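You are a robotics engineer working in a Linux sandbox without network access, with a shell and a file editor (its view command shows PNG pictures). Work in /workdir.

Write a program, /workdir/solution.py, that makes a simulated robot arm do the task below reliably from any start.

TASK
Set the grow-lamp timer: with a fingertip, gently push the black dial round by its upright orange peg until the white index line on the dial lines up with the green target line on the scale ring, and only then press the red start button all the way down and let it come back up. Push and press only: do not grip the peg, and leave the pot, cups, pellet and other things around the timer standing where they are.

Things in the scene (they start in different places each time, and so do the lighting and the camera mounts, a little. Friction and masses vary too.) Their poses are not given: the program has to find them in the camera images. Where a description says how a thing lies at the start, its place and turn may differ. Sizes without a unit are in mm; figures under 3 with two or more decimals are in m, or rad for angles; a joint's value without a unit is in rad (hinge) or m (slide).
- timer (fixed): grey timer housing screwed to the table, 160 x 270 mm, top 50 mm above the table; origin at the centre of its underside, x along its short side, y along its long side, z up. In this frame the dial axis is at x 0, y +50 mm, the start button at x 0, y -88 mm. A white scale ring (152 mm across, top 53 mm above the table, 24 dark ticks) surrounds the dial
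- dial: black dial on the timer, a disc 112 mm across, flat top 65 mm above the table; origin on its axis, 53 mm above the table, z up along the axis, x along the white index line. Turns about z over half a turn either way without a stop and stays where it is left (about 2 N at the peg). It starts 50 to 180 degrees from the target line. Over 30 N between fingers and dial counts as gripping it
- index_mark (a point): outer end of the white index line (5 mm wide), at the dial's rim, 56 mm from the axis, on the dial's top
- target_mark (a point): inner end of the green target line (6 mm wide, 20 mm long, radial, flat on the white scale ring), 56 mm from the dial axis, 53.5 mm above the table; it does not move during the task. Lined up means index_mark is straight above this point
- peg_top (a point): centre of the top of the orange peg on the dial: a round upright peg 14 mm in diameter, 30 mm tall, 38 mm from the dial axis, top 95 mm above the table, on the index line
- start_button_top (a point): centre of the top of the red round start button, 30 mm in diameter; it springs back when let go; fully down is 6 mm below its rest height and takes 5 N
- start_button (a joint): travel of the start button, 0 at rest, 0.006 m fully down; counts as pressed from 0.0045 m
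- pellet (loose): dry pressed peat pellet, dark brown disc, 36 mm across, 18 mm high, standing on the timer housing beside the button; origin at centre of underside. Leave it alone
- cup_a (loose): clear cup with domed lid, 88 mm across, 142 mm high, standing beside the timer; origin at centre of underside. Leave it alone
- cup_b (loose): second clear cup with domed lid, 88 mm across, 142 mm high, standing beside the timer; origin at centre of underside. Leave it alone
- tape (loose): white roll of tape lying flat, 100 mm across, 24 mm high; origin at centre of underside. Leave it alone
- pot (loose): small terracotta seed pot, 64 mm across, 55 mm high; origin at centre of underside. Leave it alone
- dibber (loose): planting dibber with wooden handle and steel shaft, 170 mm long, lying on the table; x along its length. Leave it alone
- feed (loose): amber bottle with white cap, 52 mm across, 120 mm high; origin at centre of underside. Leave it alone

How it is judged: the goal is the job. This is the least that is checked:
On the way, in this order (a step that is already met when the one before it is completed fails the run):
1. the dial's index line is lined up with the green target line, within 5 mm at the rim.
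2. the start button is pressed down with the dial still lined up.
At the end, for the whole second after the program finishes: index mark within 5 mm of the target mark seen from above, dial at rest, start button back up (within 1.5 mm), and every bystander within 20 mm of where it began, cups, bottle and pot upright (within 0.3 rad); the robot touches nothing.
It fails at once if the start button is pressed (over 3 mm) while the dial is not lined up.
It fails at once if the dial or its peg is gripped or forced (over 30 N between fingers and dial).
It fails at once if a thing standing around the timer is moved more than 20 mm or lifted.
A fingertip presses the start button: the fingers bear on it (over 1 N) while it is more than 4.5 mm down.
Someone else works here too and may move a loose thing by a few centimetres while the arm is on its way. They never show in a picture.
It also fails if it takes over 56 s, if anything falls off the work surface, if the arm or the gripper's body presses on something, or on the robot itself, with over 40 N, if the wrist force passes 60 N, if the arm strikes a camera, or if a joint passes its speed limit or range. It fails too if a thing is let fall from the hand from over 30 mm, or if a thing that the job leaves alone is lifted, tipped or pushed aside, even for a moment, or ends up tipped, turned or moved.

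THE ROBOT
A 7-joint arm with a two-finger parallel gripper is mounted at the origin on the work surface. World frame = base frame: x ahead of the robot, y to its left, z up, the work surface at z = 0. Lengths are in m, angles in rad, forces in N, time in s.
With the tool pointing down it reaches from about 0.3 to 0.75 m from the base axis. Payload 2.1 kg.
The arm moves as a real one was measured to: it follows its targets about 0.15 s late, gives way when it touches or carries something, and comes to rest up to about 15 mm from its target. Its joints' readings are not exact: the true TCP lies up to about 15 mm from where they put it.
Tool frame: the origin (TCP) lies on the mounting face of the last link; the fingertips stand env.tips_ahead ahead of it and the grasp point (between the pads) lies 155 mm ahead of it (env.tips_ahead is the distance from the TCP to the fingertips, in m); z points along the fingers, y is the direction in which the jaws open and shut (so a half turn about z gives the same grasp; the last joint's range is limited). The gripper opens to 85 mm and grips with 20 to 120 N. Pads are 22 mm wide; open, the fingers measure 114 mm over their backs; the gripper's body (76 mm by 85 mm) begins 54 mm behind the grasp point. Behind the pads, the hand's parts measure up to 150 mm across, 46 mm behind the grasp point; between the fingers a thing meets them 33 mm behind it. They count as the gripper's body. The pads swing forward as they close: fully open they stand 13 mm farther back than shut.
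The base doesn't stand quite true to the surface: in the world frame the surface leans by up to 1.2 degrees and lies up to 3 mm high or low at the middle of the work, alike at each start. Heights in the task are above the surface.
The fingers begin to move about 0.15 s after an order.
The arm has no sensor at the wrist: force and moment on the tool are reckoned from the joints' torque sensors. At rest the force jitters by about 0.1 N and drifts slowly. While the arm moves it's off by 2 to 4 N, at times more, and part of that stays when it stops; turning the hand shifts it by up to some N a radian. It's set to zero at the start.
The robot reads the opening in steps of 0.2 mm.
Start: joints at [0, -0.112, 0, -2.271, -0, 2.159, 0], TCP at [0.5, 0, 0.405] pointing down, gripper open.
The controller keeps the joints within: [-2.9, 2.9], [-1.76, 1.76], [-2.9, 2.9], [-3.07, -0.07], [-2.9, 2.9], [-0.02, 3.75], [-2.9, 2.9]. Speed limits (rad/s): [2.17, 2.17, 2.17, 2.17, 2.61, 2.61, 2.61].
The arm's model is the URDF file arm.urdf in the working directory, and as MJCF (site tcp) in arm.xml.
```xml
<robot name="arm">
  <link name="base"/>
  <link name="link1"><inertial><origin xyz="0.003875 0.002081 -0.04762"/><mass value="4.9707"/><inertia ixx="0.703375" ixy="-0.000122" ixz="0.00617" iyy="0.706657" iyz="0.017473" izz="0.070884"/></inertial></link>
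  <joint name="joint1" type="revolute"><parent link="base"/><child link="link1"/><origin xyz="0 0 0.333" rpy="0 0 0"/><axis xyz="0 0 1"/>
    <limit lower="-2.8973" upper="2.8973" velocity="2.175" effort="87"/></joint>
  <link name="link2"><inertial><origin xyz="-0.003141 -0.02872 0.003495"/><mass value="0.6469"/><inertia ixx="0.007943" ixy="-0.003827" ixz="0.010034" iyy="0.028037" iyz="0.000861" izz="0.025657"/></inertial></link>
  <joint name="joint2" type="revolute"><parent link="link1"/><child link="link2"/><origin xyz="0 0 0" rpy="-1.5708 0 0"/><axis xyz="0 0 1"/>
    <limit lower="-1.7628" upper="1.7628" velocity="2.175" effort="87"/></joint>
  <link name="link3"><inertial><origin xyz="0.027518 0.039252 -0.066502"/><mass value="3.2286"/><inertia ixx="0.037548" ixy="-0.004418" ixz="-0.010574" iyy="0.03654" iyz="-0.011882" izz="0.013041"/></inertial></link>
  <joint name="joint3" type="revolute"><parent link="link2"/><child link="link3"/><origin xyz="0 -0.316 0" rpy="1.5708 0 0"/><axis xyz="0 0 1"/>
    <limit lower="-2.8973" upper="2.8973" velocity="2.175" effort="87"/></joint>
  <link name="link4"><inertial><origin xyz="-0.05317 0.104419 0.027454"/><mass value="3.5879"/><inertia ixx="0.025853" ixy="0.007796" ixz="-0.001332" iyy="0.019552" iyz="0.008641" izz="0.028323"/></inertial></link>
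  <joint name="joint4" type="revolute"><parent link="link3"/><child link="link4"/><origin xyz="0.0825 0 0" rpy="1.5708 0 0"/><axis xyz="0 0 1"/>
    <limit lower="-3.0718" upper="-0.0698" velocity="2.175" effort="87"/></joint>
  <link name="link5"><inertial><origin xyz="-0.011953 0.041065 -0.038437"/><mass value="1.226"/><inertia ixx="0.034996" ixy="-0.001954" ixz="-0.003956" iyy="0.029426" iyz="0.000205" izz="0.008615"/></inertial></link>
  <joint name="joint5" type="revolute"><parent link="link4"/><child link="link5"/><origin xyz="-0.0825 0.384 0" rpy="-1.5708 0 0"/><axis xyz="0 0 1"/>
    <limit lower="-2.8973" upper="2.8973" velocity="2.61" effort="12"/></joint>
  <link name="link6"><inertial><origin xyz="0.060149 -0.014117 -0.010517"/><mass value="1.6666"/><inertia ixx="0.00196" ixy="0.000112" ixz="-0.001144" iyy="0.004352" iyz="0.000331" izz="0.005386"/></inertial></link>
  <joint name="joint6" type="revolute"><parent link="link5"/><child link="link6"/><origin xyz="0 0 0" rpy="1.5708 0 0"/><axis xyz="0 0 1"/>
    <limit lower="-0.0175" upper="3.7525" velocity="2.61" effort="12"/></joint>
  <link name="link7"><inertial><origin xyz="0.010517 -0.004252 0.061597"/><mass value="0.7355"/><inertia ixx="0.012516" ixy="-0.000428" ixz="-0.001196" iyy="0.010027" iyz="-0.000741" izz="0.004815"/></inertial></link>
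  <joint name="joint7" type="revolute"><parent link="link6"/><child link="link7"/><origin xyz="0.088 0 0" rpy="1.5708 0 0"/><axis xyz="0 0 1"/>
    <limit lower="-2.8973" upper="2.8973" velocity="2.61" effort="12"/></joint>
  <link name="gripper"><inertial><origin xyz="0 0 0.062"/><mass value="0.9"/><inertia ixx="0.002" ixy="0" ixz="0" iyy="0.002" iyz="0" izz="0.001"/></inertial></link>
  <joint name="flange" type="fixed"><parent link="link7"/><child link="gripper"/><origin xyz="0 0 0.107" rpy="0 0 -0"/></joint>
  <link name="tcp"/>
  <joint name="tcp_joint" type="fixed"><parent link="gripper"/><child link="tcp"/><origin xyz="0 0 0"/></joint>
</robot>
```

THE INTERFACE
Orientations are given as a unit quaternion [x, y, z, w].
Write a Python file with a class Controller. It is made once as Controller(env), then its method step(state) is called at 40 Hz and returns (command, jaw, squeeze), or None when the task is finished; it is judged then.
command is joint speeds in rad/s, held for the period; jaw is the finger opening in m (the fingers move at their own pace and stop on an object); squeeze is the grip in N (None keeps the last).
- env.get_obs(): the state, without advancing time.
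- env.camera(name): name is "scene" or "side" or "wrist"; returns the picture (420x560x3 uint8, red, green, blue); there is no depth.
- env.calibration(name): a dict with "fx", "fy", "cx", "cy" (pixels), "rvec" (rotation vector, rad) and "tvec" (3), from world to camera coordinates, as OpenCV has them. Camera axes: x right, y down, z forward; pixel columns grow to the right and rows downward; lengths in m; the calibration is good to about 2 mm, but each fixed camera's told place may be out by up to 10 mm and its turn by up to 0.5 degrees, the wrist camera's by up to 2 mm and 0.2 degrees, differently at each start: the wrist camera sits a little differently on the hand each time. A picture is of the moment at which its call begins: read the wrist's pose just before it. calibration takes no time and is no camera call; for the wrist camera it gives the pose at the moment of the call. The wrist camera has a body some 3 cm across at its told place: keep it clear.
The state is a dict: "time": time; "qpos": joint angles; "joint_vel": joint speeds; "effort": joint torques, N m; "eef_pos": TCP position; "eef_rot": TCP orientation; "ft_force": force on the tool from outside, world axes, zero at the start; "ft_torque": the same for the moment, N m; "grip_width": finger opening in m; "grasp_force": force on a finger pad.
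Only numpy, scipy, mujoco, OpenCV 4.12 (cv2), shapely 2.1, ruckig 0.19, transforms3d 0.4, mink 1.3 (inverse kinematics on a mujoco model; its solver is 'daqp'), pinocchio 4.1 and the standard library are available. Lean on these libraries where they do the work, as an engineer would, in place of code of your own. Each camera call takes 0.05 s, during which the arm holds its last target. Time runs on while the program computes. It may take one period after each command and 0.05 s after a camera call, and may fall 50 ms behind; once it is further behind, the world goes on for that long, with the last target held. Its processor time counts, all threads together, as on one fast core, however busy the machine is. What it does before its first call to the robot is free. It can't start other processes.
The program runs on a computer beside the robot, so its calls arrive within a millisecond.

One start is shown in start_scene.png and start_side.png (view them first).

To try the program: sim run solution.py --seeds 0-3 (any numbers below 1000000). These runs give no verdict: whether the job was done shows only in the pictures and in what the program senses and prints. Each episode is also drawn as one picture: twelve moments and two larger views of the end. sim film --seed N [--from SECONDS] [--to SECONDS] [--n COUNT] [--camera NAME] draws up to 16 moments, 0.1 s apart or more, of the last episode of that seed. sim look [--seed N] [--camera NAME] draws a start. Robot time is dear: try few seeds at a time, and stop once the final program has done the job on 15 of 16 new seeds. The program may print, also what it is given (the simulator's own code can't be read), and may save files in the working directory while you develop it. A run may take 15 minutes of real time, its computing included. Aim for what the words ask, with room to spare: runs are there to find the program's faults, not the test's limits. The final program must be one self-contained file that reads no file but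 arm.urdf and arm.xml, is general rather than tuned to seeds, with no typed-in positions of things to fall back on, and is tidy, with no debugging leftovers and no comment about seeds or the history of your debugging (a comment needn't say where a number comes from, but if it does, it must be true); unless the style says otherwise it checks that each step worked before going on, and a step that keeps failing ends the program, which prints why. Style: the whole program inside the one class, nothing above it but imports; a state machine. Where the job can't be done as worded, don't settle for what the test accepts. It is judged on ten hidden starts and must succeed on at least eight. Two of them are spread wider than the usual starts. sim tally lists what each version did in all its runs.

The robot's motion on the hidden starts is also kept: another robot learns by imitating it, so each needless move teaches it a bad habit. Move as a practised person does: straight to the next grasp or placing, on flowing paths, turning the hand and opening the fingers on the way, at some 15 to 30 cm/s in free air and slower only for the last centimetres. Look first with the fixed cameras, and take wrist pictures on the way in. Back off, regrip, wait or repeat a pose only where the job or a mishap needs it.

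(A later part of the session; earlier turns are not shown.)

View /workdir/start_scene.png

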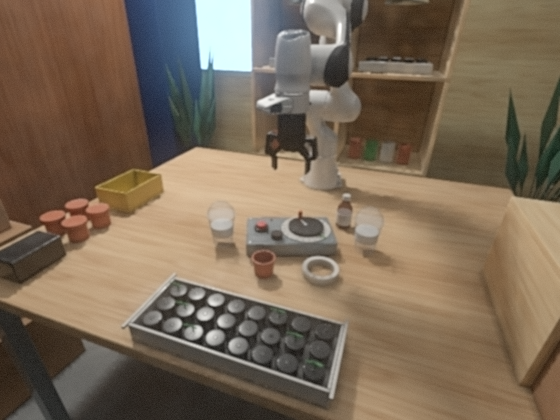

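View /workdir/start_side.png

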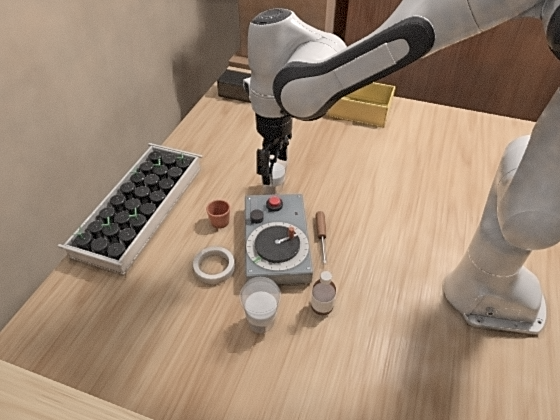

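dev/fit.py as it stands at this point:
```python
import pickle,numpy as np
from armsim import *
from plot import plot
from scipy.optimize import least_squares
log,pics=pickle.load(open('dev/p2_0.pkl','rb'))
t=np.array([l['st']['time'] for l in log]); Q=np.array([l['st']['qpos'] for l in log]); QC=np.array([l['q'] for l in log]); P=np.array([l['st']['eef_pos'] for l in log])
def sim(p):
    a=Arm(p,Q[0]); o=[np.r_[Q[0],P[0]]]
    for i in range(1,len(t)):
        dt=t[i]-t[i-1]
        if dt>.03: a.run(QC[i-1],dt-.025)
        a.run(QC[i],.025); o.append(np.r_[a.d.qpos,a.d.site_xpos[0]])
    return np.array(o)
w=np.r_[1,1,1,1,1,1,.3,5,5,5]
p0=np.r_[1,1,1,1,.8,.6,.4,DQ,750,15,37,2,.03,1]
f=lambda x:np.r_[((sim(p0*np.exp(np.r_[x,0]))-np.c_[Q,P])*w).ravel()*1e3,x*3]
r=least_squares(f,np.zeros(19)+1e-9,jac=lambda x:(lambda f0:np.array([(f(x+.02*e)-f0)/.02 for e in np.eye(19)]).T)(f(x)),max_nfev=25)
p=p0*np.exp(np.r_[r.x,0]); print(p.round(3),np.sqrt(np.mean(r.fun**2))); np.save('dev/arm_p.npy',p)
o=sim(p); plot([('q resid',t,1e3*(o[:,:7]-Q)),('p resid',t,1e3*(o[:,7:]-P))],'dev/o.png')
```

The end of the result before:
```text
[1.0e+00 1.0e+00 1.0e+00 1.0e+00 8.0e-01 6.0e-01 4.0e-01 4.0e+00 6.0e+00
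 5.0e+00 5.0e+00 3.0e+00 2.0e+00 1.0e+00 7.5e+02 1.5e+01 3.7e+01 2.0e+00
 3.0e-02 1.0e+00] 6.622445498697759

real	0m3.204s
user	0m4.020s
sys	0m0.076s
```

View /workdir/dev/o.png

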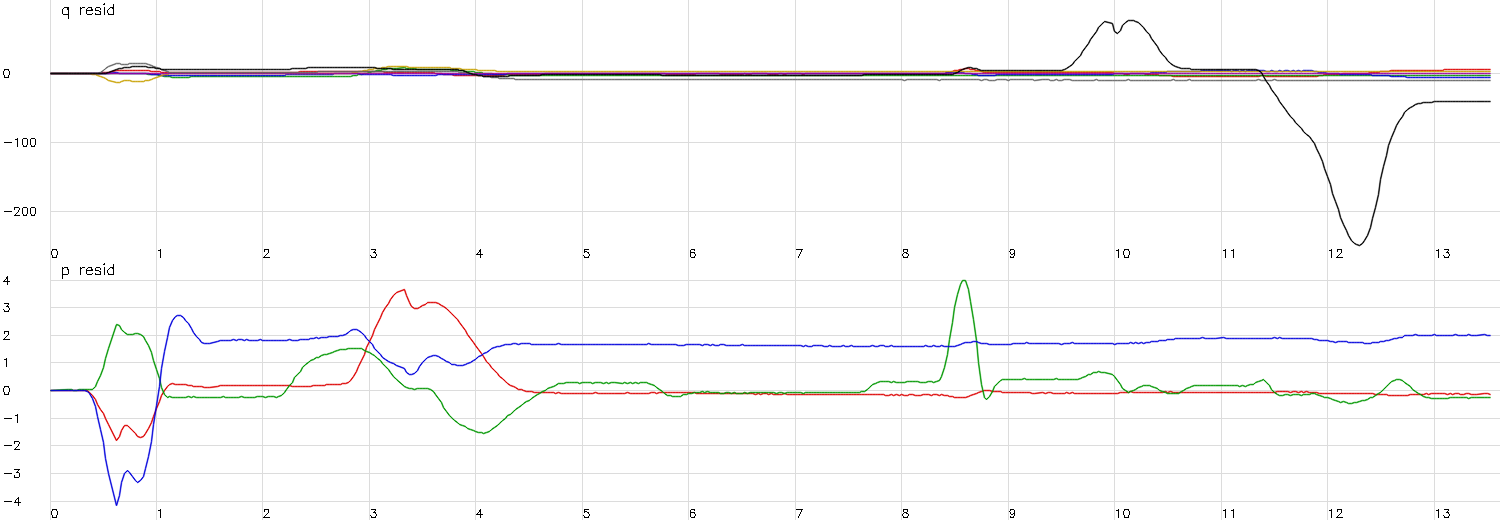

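```bash
cd /workdir && sed -i 's/np.zeros(19)+1e-9/np.zeros(19)/; s/^t=np.array/log=[l for l in log if l["st"]["time"]<11.6]\nt=np.array/' dev/fit.py && time python dev/fit.py
```

View /workdir/dev/o.png

```text
[8.59000e-01 6.03000e-01 8.07000e-01 1.26800e+00 8.00000e-01 7.67000e-01
 4.52000e-01 5.28500e+00 7.62100e+00 4.71800e+00 5.03200e+00 3.00000e+00
 1.36300e+00 1.15900e+00 6.93845e+02 1.31410e+01 3.69140e+01 1.96900e+00
 5.50000e-02 1.00000e+00] 2.3929946425630155

real	0m11.098s
user	0m14.069s
sys	0m0.043s
```

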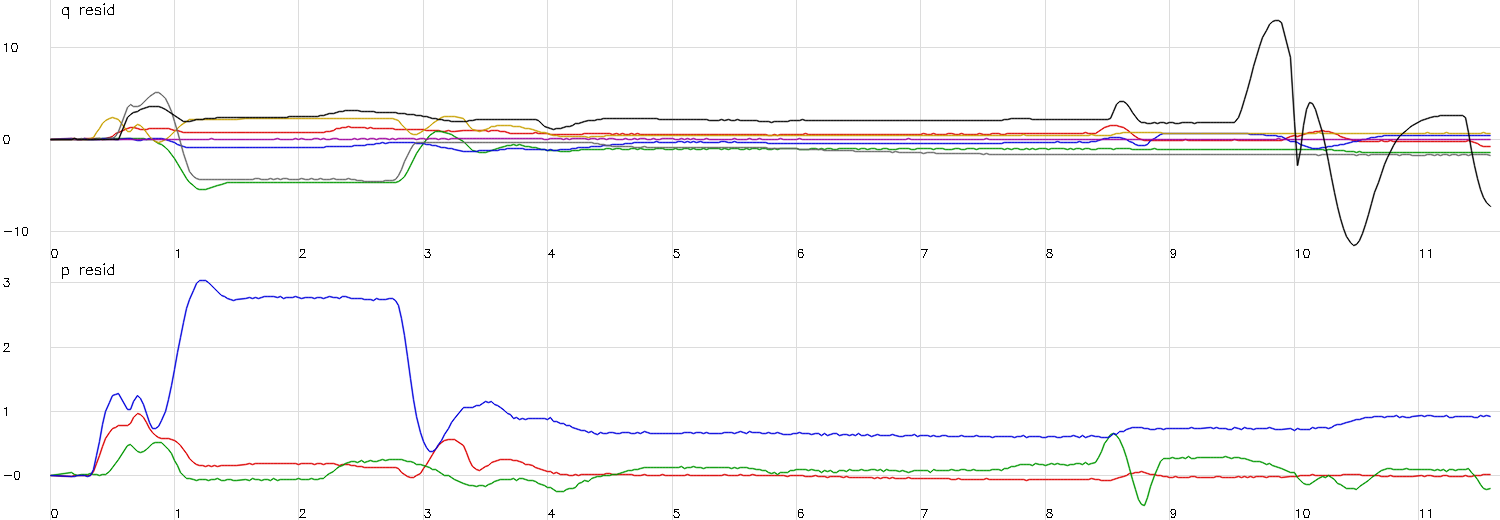

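```bash
cd /workdir && python - <<'E'
import pickle,cv2,numpy as np
log,pics=pickle.load(open('dev/p2_0.pkl','rb'))
w=[p[3] for p in pics if p[0]=='wrist']
z=lambda im,x,y,s=120:cv2.resize(im[y:y+s,x:x+s],(600,600),interpolation=cv2.INTER_CUBIC)
L=lambda n:cv2.imread(f'dev/looks/{n}.png')[...,::-1]
g=lambda im:(255*(im/255.)**.6).astype(np.uint8)
a=np.hstack([z(w[7],250,130),g(z(w[6],240,220)),g(z(w[0],130,230))])
b=np.hstack([z(L('w13'),440,100),z(L('w4'),0,200),z(L('s3'),200,140)])
cv2.imwrite('dev/o.png',np.vstack([a,b])[...,::-1])
print('btn',w[8][85,225],'pot',w[8][120,60],w[8][150,110],'peg',w[8][236,308],w[8][228,305],'wood',w[8][50,480],'green',w[7][175,408],'ring',w[7][165,408],'house',w[8][120,250])
E
```

View /workdir/dev/o.png

```text
btn [182  91  87] pot [174 111  89] [187 129 106] peg [237 171 139] [135  83  60] wood [220 186 150] green [127 182 120] ring [216 209 200] house [155 156 151]
```

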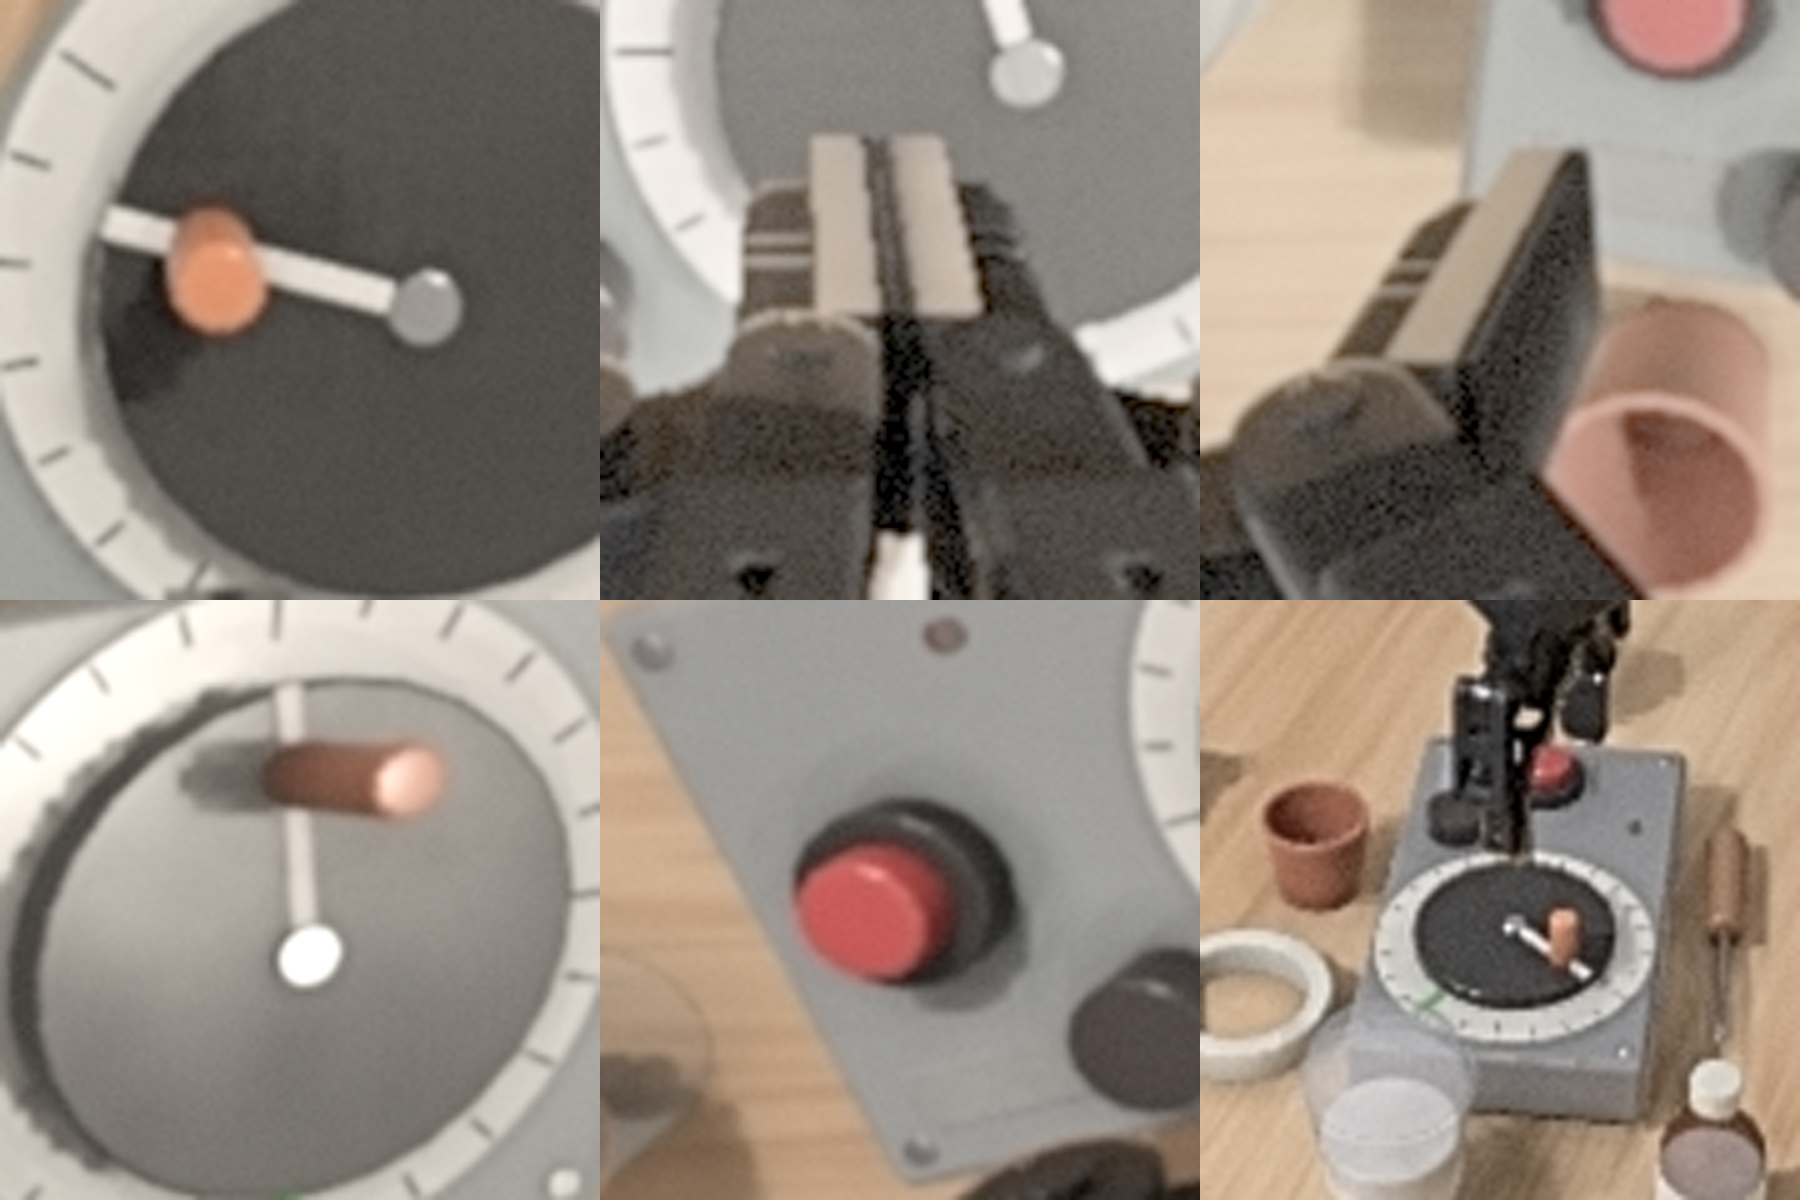

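```bash
cd /workdir && cat > solution.py <<'E'
from types import SimpleNamespace

import cv2
import mujoco
import numpy as np
from scipy.ndimage import gaussian_filter1d
from scipy.spatial.transform import Rotation


class Controller:
    """Turns the timer's dial with the shut fingertips, then presses the start button.

    States: look -> reach -> turn -> leave -> carry -> press -> withdraw -> done.
    'survey' gets a better view and 'fail' ends the run; a dial that is found off
    the line after 'leave' sends the machine back to 'reach'.

    Bearings are taken about the dial's axis, from world x. Heights on the timer
    are taken from the top of the scale ring. 'Tip' is the middle of the shut
    fingers' end face.
    """

    DT = 0.025

    # The timer.
    RING_Z, RING_R = 0.053, 0.076
    DIAL_H, DIAL_R = 0.012, 0.056
    PEG_H, PEG_R, PEG_ORBIT = 0.042, 0.007, 0.038
    BUTTON_H, BUTTON_R, BUTTON_ORBIT, BUTTON_TRAVEL = 0.017, 0.015, 0.138, 0.006

    def __init__(self, env):
        cv2.setNumThreads(1)
        self.env = env
        self.tips_ahead = env.tips_ahead

    # ------------------------------------------------------------------ helpers

    @staticmethod
    def wrap(angle):
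        return (angle + np.pi) % (2 * np.pi) - np.pi

    @staticmethod
    def polar(radius, bearing, height):
        """Points from cylinder coordinates, which may be arrays."""
        return np.stack(np.broadcast_arrays(
            radius * np.cos(bearing), radius * np.sin(bearing), height), axis=-1)

    @staticmethod
    def mean(values, axis):
        """Mean of the values that are not NaN; NaN if fewer than a third are there."""
        seen = np.isfinite(values)
        count = seen.sum(axis)
        total = np.where(seen, values, 0.0).sum(axis)
        return np.where(3 * count >= values.shape[axis], total / np.maximum(count, 1), np.nan)

    @staticmethod
    def peaks(rows):
        """Sub-sample place and height of each row's maximum (NaN at a row's end or by a gap)."""
        best = np.argmax(np.nan_to_num(rows, nan=-1e9), axis=1)
        padded = np.pad(rows, ((0, 0), (1, 1)), constant_values=np.nan)
        left, top, right = (padded[np.arange(len(rows)), best + k] for k in range(3))
        return best + 0.5 * (right - left) / (2 * top - left - right + 1e-9), top

    # ------------------------------------------------------------------- vision

    def take_picture(self, name):
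        """A picture with its camera's pose; in a wrist picture the hand is blanked with NaN."""
        state, lens = self.env.get_obs(), self.env.calibration(name)
        image = self.env.camera(name).astype(np.float32)
        turn = Rotation.from_rotvec(np.ravel(lens["rvec"])).as_matrix()
        view = SimpleNamespace(
            image=image, state=state, turn=turn, eye=-turn.T @ np.ravel(lens["tvec"]),
            focal=np.array([lens["fx"], lens["fy"]]), middle=np.array([lens["cx"], lens["cy"]]))
        if name == "wrist":
            hand = Rotation.from_quat(state["eef_rot"])
            gap = state["grip_width"] / 2
            end = self.tips_ahead - 0.013 * (gap / 0.0425) ** 2
            finger = [(gap - 0.002, end + 0.003), (gap + 0.011, end + 0.003),
                      (gap + 0.018, end - 0.012), (gap + 0.018, 0.1), (gap - 0.002, 0.1)]
            linkage = [(gap - 0.002, end - 0.04), (gap + 0.036, end - 0.04), (0.082, 0.08), (0.0, 0.08)]
            hidden = np.zeros(image.shape[:2], np.uint8)
            for side in (-1, 1):
                for outline in (finger, linkage):
                    corners = [(x, side * y, z) for y, z in outline for x in (-0.012, 0.04)]
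                    pixels = self.project(view, hand.apply(corners) + state["eef_pos"])
                    cv2.fillConvexPoly(hidden, cv2.convexHull(pixels.round().astype(np.int32)), 1)
            image[hidden > 0] = np.nan
        return view

    @staticmethod
    def project(view, points):
        rays = (points - view.eye) @ view.turn.T
        return rays[..., :2] / np.maximum(rays[..., 2:], 1e-3) * view.focal + view.middle

    def colours(self, view, points):
        """Colours seen at a 2-D array of world points; NaN where there is no view."""
        return cv2.remap(view.image, self.project(view, points).astype(np.float32), None,
                         cv2.INTER_LINEAR, borderValue=(np.nan,) * 3)

    @staticmethod
    def place(ring, points):
        """World positions of points given relative to the scale ring."""
        return ring.centre + points @ Rotation.from_rotvec([*ring.tilt, 0.0]).as_matrix().T

    def find_ring(self, views):
        """Rough centre of the ring: a dark disc in a white band, sought over the arm's reach."""
        cell, half = 0.004, 22
        x, y = np.meshgrid(np.arange(0.15, 0.9, cell), np.arange(-0.5, 0.5, cell))
        plane = np.dstack([x, y, np.full_like(x, self.RING_Z + self.DIAL_H / 2)])
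        radius = cell * np.hypot(*np.mgrid[-half:half + 1, -half:half + 1])
        pattern = np.select([radius < self.DIAL_R, radius < self.RING_R], [-1.0, 1.3], 0.0)
        scores = []
        for view in views:
            blue = self.colours(view, plane)[..., 2]
            blue = np.nan_to_num(blue, nan=np.nanmean(blue))
            scores.append(cv2.matchTemplate(blue, pattern.astype(np.float32), cv2.TM_CCOEFF_NORMED))
        slack = np.ones((9, 9), np.uint8)
        agreed = sum(cv2.dilate(score, slack) for score in scores)
        near = cv2.dilate((agreed == agreed.max()).astype(np.uint8), slack)
        return [plane[half:-half, half:-half][np.unravel_index(np.argmax(score * near), near.shape)]
                - [0, 0, self.DIAL_H / 2] for score in scores]

    def fit_ring(self, view, centre, depth_doubt, reach):
        """Pose of the ring from its outer edge and the dial's outline; None if they do not fit."""
        ring = SimpleNamespace(centre=centre.copy(), tilt=np.zeros(2))
        pixel = np.linalg.norm(view.eye - centre) / view.focal[0]
        bearing = np.tile(np.linspace(0, 2 * np.pi, 120, endpoint=False), 2)
        outer = np.arange(240) >= 120
        radius = np.where(outer, self.RING_R, self.DIAL_R)
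        outward = self.polar(1.0, bearing, 0.0)
        doubt = np.array([0.05, 0.05, depth_doubt, 0.004, 0.004])
        for width in (reach, reach / 2, 0.0, 0.0):
            width = max(width, 2.5 * pixel)
            # The dial's outline is its top edge on the far side and its foot on the near side.
            far = outward @ (view.eye - ring.centre) < self.DIAL_R
            height = np.where(far & ~outer, self.DIAL_H, 0.0)
            step = pixel / 2
            across = np.arange(-width - 2 * step, width + 2.5 * step, step)
            points = self.polar(radius[:, None] + across, bearing[:, None], height[:, None])
            shade = np.log(self.colours(view, self.place(ring, points)).mean(-1) + 60)
            rise = (shade[:, 4:] - shade[:, :-4]) * np.where(outer, -1, 1)[:, None]
            where, strength = self.peaks(rise)
            found = np.isfinite(where) & (strength > 0.04)
            miss = (across[2] + step * where)[found]
            ray = self.place(ring, self.polar(radius, bearing, height)) - view.eye
            lean = np.sum(ray * outward, axis=1) / -ray[:, 2]
            slope = np.c_[outward[:, :2], lean,
                          (lean * radius + -height * 1) * outward[:, 1],
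                          -(lean * radius - height) * outward[:, 0]][found]
            drift = np.r_[ring.centre - centre, ring.tilt]
            shift = np.zeros(5)
            for scale in np.geomspace(width, 0.5 * pixel, 6):
                weight = (1 + ((miss - slope @ shift) / scale) ** 2) ** -2 / pixel ** 2
                shift = np.linalg.solve(slope.T * weight @ slope + np.diag(doubt ** -2.0),
                                        slope.T @ (weight * miss) - drift / doubt ** 2)
            ring.centre += shift[:3]
            ring.tilt += shift[3:]
        ring.support = np.mean(found) * np.mean(np.abs(miss - slope @ shift) < 0.7 * pixel) if found.any() else 0
        ring.dbg = (bearing[found], outer[found], (miss - slope @ shift))
        return ring if ring.support > 0.25 else None

    def find_target(self, view, ring):
        """Bearing of the green line, or None."""
        step = np.radians(0.5)
        bearing = np.arange(720) * step
        points = self.polar(np.linspace(0.063, 0.074, 8), bearing[:, None], 0.0005)
        red, green, blue = np.moveaxis(self.colours(view, self.place(ring, points)), -1, 0)
        tint = self.mean((2 * green - red - blue) / (red + green + blue + 60), axis=1)
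        tint = gaussian_filter1d(tint, 2.5, mode="wrap", truncate=2.5)
        ridge = tint - np.maximum(np.roll(tint, 12), np.roll(tint, -12))
        if not np.isfinite(ridge).any():
            return None
        best = np.nanargmax(ridge)
        self.dbg_t = ridge[best]
        if ridge[best] < 0.04:
            return None
        span = np.arange(best - 12, best + 13)
        bump = np.maximum(tint[span % 720] - (tint[best] - 0.7 * ridge[best]), 0)
        return step * (span @ bump) / bump.sum() if np.isfinite(bump).all() else None

    def find_index(self, view, ring):
        """Bearing of the white index line, or None. The orange peg shows where to look."""
        bearing = np.radians(np.arange(0, 360, 2.0))
        axis = self.polar(self.PEG_ORBIT, bearing[:, None], np.linspace(self.DIAL_H, self.PEG_H, 7))
        red, green, blue = np.moveaxis(self.colours(view, self.place(ring, axis)), -1, 0)
        orange = self.mean((2 * red - green - blue) / (red + green + blue + 60), axis=1)
        orange = gaussian_filter1d(np.nan_to_num(orange), 2.5, mode="wrap")
        self.dbg_p = orange.max()
        if orange.max() < 0.15:
            return None
        rough = bearing[np.argmax(orange)]

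        along = np.arange(0.010, 0.054, 0.001)
        across = np.arange(-0.013, 0.01301, 0.00025)
        points = self.polar(along[:, None], rough, self.DIAL_H) + self.polar(across, rough + np.pi / 2, 0.0)
        red, green, blue = np.moveaxis(self.colours(view, self.place(ring, points)), -1, 0)
        shade = (red + green + blue) / 3
        rise = shade[:, 6:] - shade[:, :-6]
        # Both edges of the 5 mm line must show, with nothing orange on them.
        left, right = rise[:, :-20], -rise[:, 20:]
        line = np.sqrt(np.maximum(left, 0) * np.maximum(right, 0))
        line[cv2.dilate((red - blue > 0.3 * red).astype(np.uint8), np.ones((3, 31)))[:, 13:-13] > 0] = np.nan
        where, strength = self.peaks(line)
        found = np.isfinite(where) & (strength > 12)
        self.dbg_i = found.sum(), np.degrees(rough)
        if found.sum() < 6:
            return None
        along = along[found]
        turn = np.arctan2(across[13] + 0.00025 * where[found], along)
        good = np.abs(turn - np.median(turn)) * along < 0.0008
        return rough + np.average(turn[good], weights=along[good] ** 3) if good.sum() >= 6 else None

    def find_button(self, view, ring):
        """Bearing of the red button, or None."""
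        step = np.radians(0.5)
        bearing = np.arange(720)[:, None] * step
        around = np.linspace(0, 2 * np.pi, 12, endpoint=False)
        middle = self.polar(self.BUTTON_ORBIT, bearing, self.BUTTON_H)[:, None]
        points = (middle + self.polar(np.array([[0.5], [0.8], [1.25]]) * self.BUTTON_R, around, 0.0))
        red, green, blue = np.moveaxis(self.colours(view, self.place(ring, points.reshape(720, 36, 3))), -1, 0)
        redness = (red - green - 1.5 * np.abs(green - blue)) / (red + green + blue + 60)
        redness = np.maximum(redness, 0)
        score = self.mean(redness[:, :24], axis=1) - self.mean(redness[:, 24:], axis=1)
        score = gaussian_filter1d(score, 2, mode="wrap", truncate=2)
        (where,), (top,) = self.peaks(np.r_[score[-1], score, score[0]][None])
        self.dbg_b = top
        return step * (where - 1) if np.isfinite(where) and top > 0.07 else None
E
cat > dev/vt.py <<'E'
import sys,pickle,numpy as np,cv2,time
sys.path.insert(0,'/workdir'); sys.path.insert(0,'/workdir/dev')
from solution import Controller
class Env:
    tips_ahead=.1734
    def get_obs(s): return s.p[0]
    def calibration(s,n): return s.p[1]
    def camera(s,n): return s.p[2]
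env=Env(); C=Controller(env)
def view(n,p): env.p=p; return C.take_picture(n)
D=lambda a:'  None ' if a is None else f'{np.degrees(C.wrap(a)):7.2f}'
def meas(tag,v,c,dd,reach,draw=None):
    t0=time.process_time(); r=C.fit_ring(v,c,dd,reach)
    im=np.nan_to_num(v.image,nan=0).astype(np.uint8); im[np.isnan(v.image[...,0])]=(env.p[2][np.isnan(v.image[...,0])]*.7+[0,0,70]) if env.p[2].shape==im.shape else 0
    if draw is not None: draw.append(im)
    if r is None: print(tag,'no ring'); return
    C.dbg_t=C.dbg_p=C.dbg_b=0; C.dbg_i=(0,0)
    t,i,b=C.find_target(v,r),C.find_index(v,r),C.find_button(v,r)
    print(tag,(r.centre*1e3).round(1),np.degrees(r.tilt).round(2),f'sup {r.support:.2f} T{D(t)} ({C.dbg_t:.2f}) I{D(i)} ({C.dbg_p:.2f},{C.dbg_i[0]},{C.dbg_i[1]:.0f}) B{D(b)} ({C.dbg_b:.2f}) {1e3*(time.process_time()-t0):.0f}ms')
    def dots(P,col):
        for u in C.project(v,C.place(r,P)).reshape(-1,2):
            if 0<=u[0]<559 and 0<=u[1]<419: im[int(round(u[1])),int(round(u[0]))]=col
    a=np.linspace(0,6.28,60)
    dots(C.polar(.076,a,0),(255,0,0)); dots(C.polar(.056,a,.012),(255,0,0))
    if t is not None: dots(C.polar(np.linspace(.056,.085,30),t,.0005),(0,0,255))
    if i is not None: dots(C.polar(np.linspace(0,.056,50),i,.012),(0,0,255)); dots(C.polar(.038,i,.042)+C.polar(.007,a,0),(0,0,255))
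    if b is not None: dots(C.polar(.138,b,C.BUTTON_H)+C.polar(.015,a,0),(0,255,0))
    return r
def sheet(ims,o,c=3):
    while len(ims)%c: ims.append(np.zeros_like(ims[0]))
    cv2.imwrite(o,np.vstack([np.hstack(ims[i:i+c]) for i in range(0,len(ims),c)])[...,::-1])
if __name__=='__main__':
    log,pics=pickle.load(open('dev/p2_0.pkl','rb')); ims=[]
    vs=[view(p[0],p[1:]) for p in pics[:3]]
    t0=time.process_time(); cs=C.find_ring(vs); print(cs,time.process_time()-t0)
    for k in (0,1): env.p=pics[k][1:]; meas(pics[k][0],vs[k],cs[k],.001,.008,ims)
    c=cs[2]
    for p in pics[2:]:
        r=meas('wrist',view('wrist',p[1:]),c,.01,.008,ims)
        if r: c=r.centre
    sheet(ims,'dev/o.png')
    for i in (0,1):
        d=pickle.load(open(f'dev/p1_{i}.pkl','rb')); N=('side','scene','wrist')
        vs=[view(n,d['a'+n]) for n in N]; cs=C.find_ring(vs)
        for n,v,c in zip(N,vs,cs): meas(n,v,c,.01 if n=='wrist' else .001,.008)
E
python dev/vt.py
```

View /workdir/dev/o.png

```text
[array([0.578, 0.088, 0.053]), array([0.574, 0.08 , 0.053]), array([0.57 , 0.068, 0.053])] 0.010195369999999926
side [577.2  85.7  52.6] [0.11 0.05] sup 0.51 T  29.95 (0.04) I-172.27 (0.30,25,186) B-105.17 (0.09) 9ms
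scene [570.7  82.3  52.9] [0.02 0.06] sup 0.36 T  None  (0.03) I-172.38 (0.28,22,188) B  None  (0.06) 8ms
wrist [571.3  68.8  57.6] [-0.02 -0.08] sup 0.46 T  None  (0.00) I-173.10 (0.30,13,188) B-102.40 (0.16) 10ms
wrist [570.8  69.6  57. ] [-0.05 -0.06] sup 0.42 T  None  (0.00) I-172.97 (0.31,6,188) B-103.22 (0.17) 9ms
wrist no ring
wrist no ring
wrist [572.3  69.3  57. ] [ 0.02 -0.05] sup 0.35 T  None  (0.00) I-173.00 (0.31,15,188) B-102.27 (0.16) 10ms
wrist [572.6  69.4  57. ] [-0.01 -0.04] sup 0.38 T  None  (0.00) I-172.89 (0.30,15,186) B-102.34 (0.16) 10ms
wrist [573.3  69.1  53.8] [-0.03  0.02] sup 0.36 T  31.72 (0.14) I-173.54 (0.31,16,186) B-102.27 (0.16) 10ms
wrist [573.7  68.6  57.3] [-0.03 -0.04] sup 0.43 T  32.36 (0.19) I-173.14 (0.34,21,188) B  None  (0.00) 11ms
wrist [571.6  68.9  56.5] [-0.01 -0.04] sup 0.37 T  None  (0.00) I-173.23 (0.33,16,190) B-101.81 (0.18) 10ms
side [540.1  23.7  52.3] [0.21 0.08] sup 0.44 T  None  (0.04) I 153.66 (0.27,17,150) B-121.34 (0.09) 8ms
scene [534.9   9.8  52.9] [ 0.   -0.06] sup 0.34 T  None  (0.03) I  None  (0.21,0,152) B  None  (0.06) 7ms
wrist [554.7   7.9  58.1] [-0.02 -0.06] sup 0.42 T  -0.76 (0.13) I 154.54 (0.32,18,154) B-119.11 (0.17) 10ms
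side [521.7  50.4  52.6] [0.1  0.03] sup 0.56 T  52.67 (0.05) I-144.22 (0.28,26,212) B -69.85 (0.08) 7ms
scene [539.1  51.7  52.8] [0.06 0.02] sup 0.36 T  None  (0.02) I-145.73 (0.27,24,216) B -64.55 (0.10) 7ms
wrist [531.6  41.6  57.6] [-0.03 -0.07] sup 0.54 T  55.38 (0.13) I-145.31 (0.29,19,214) B  None  (0.05) 9ms
```

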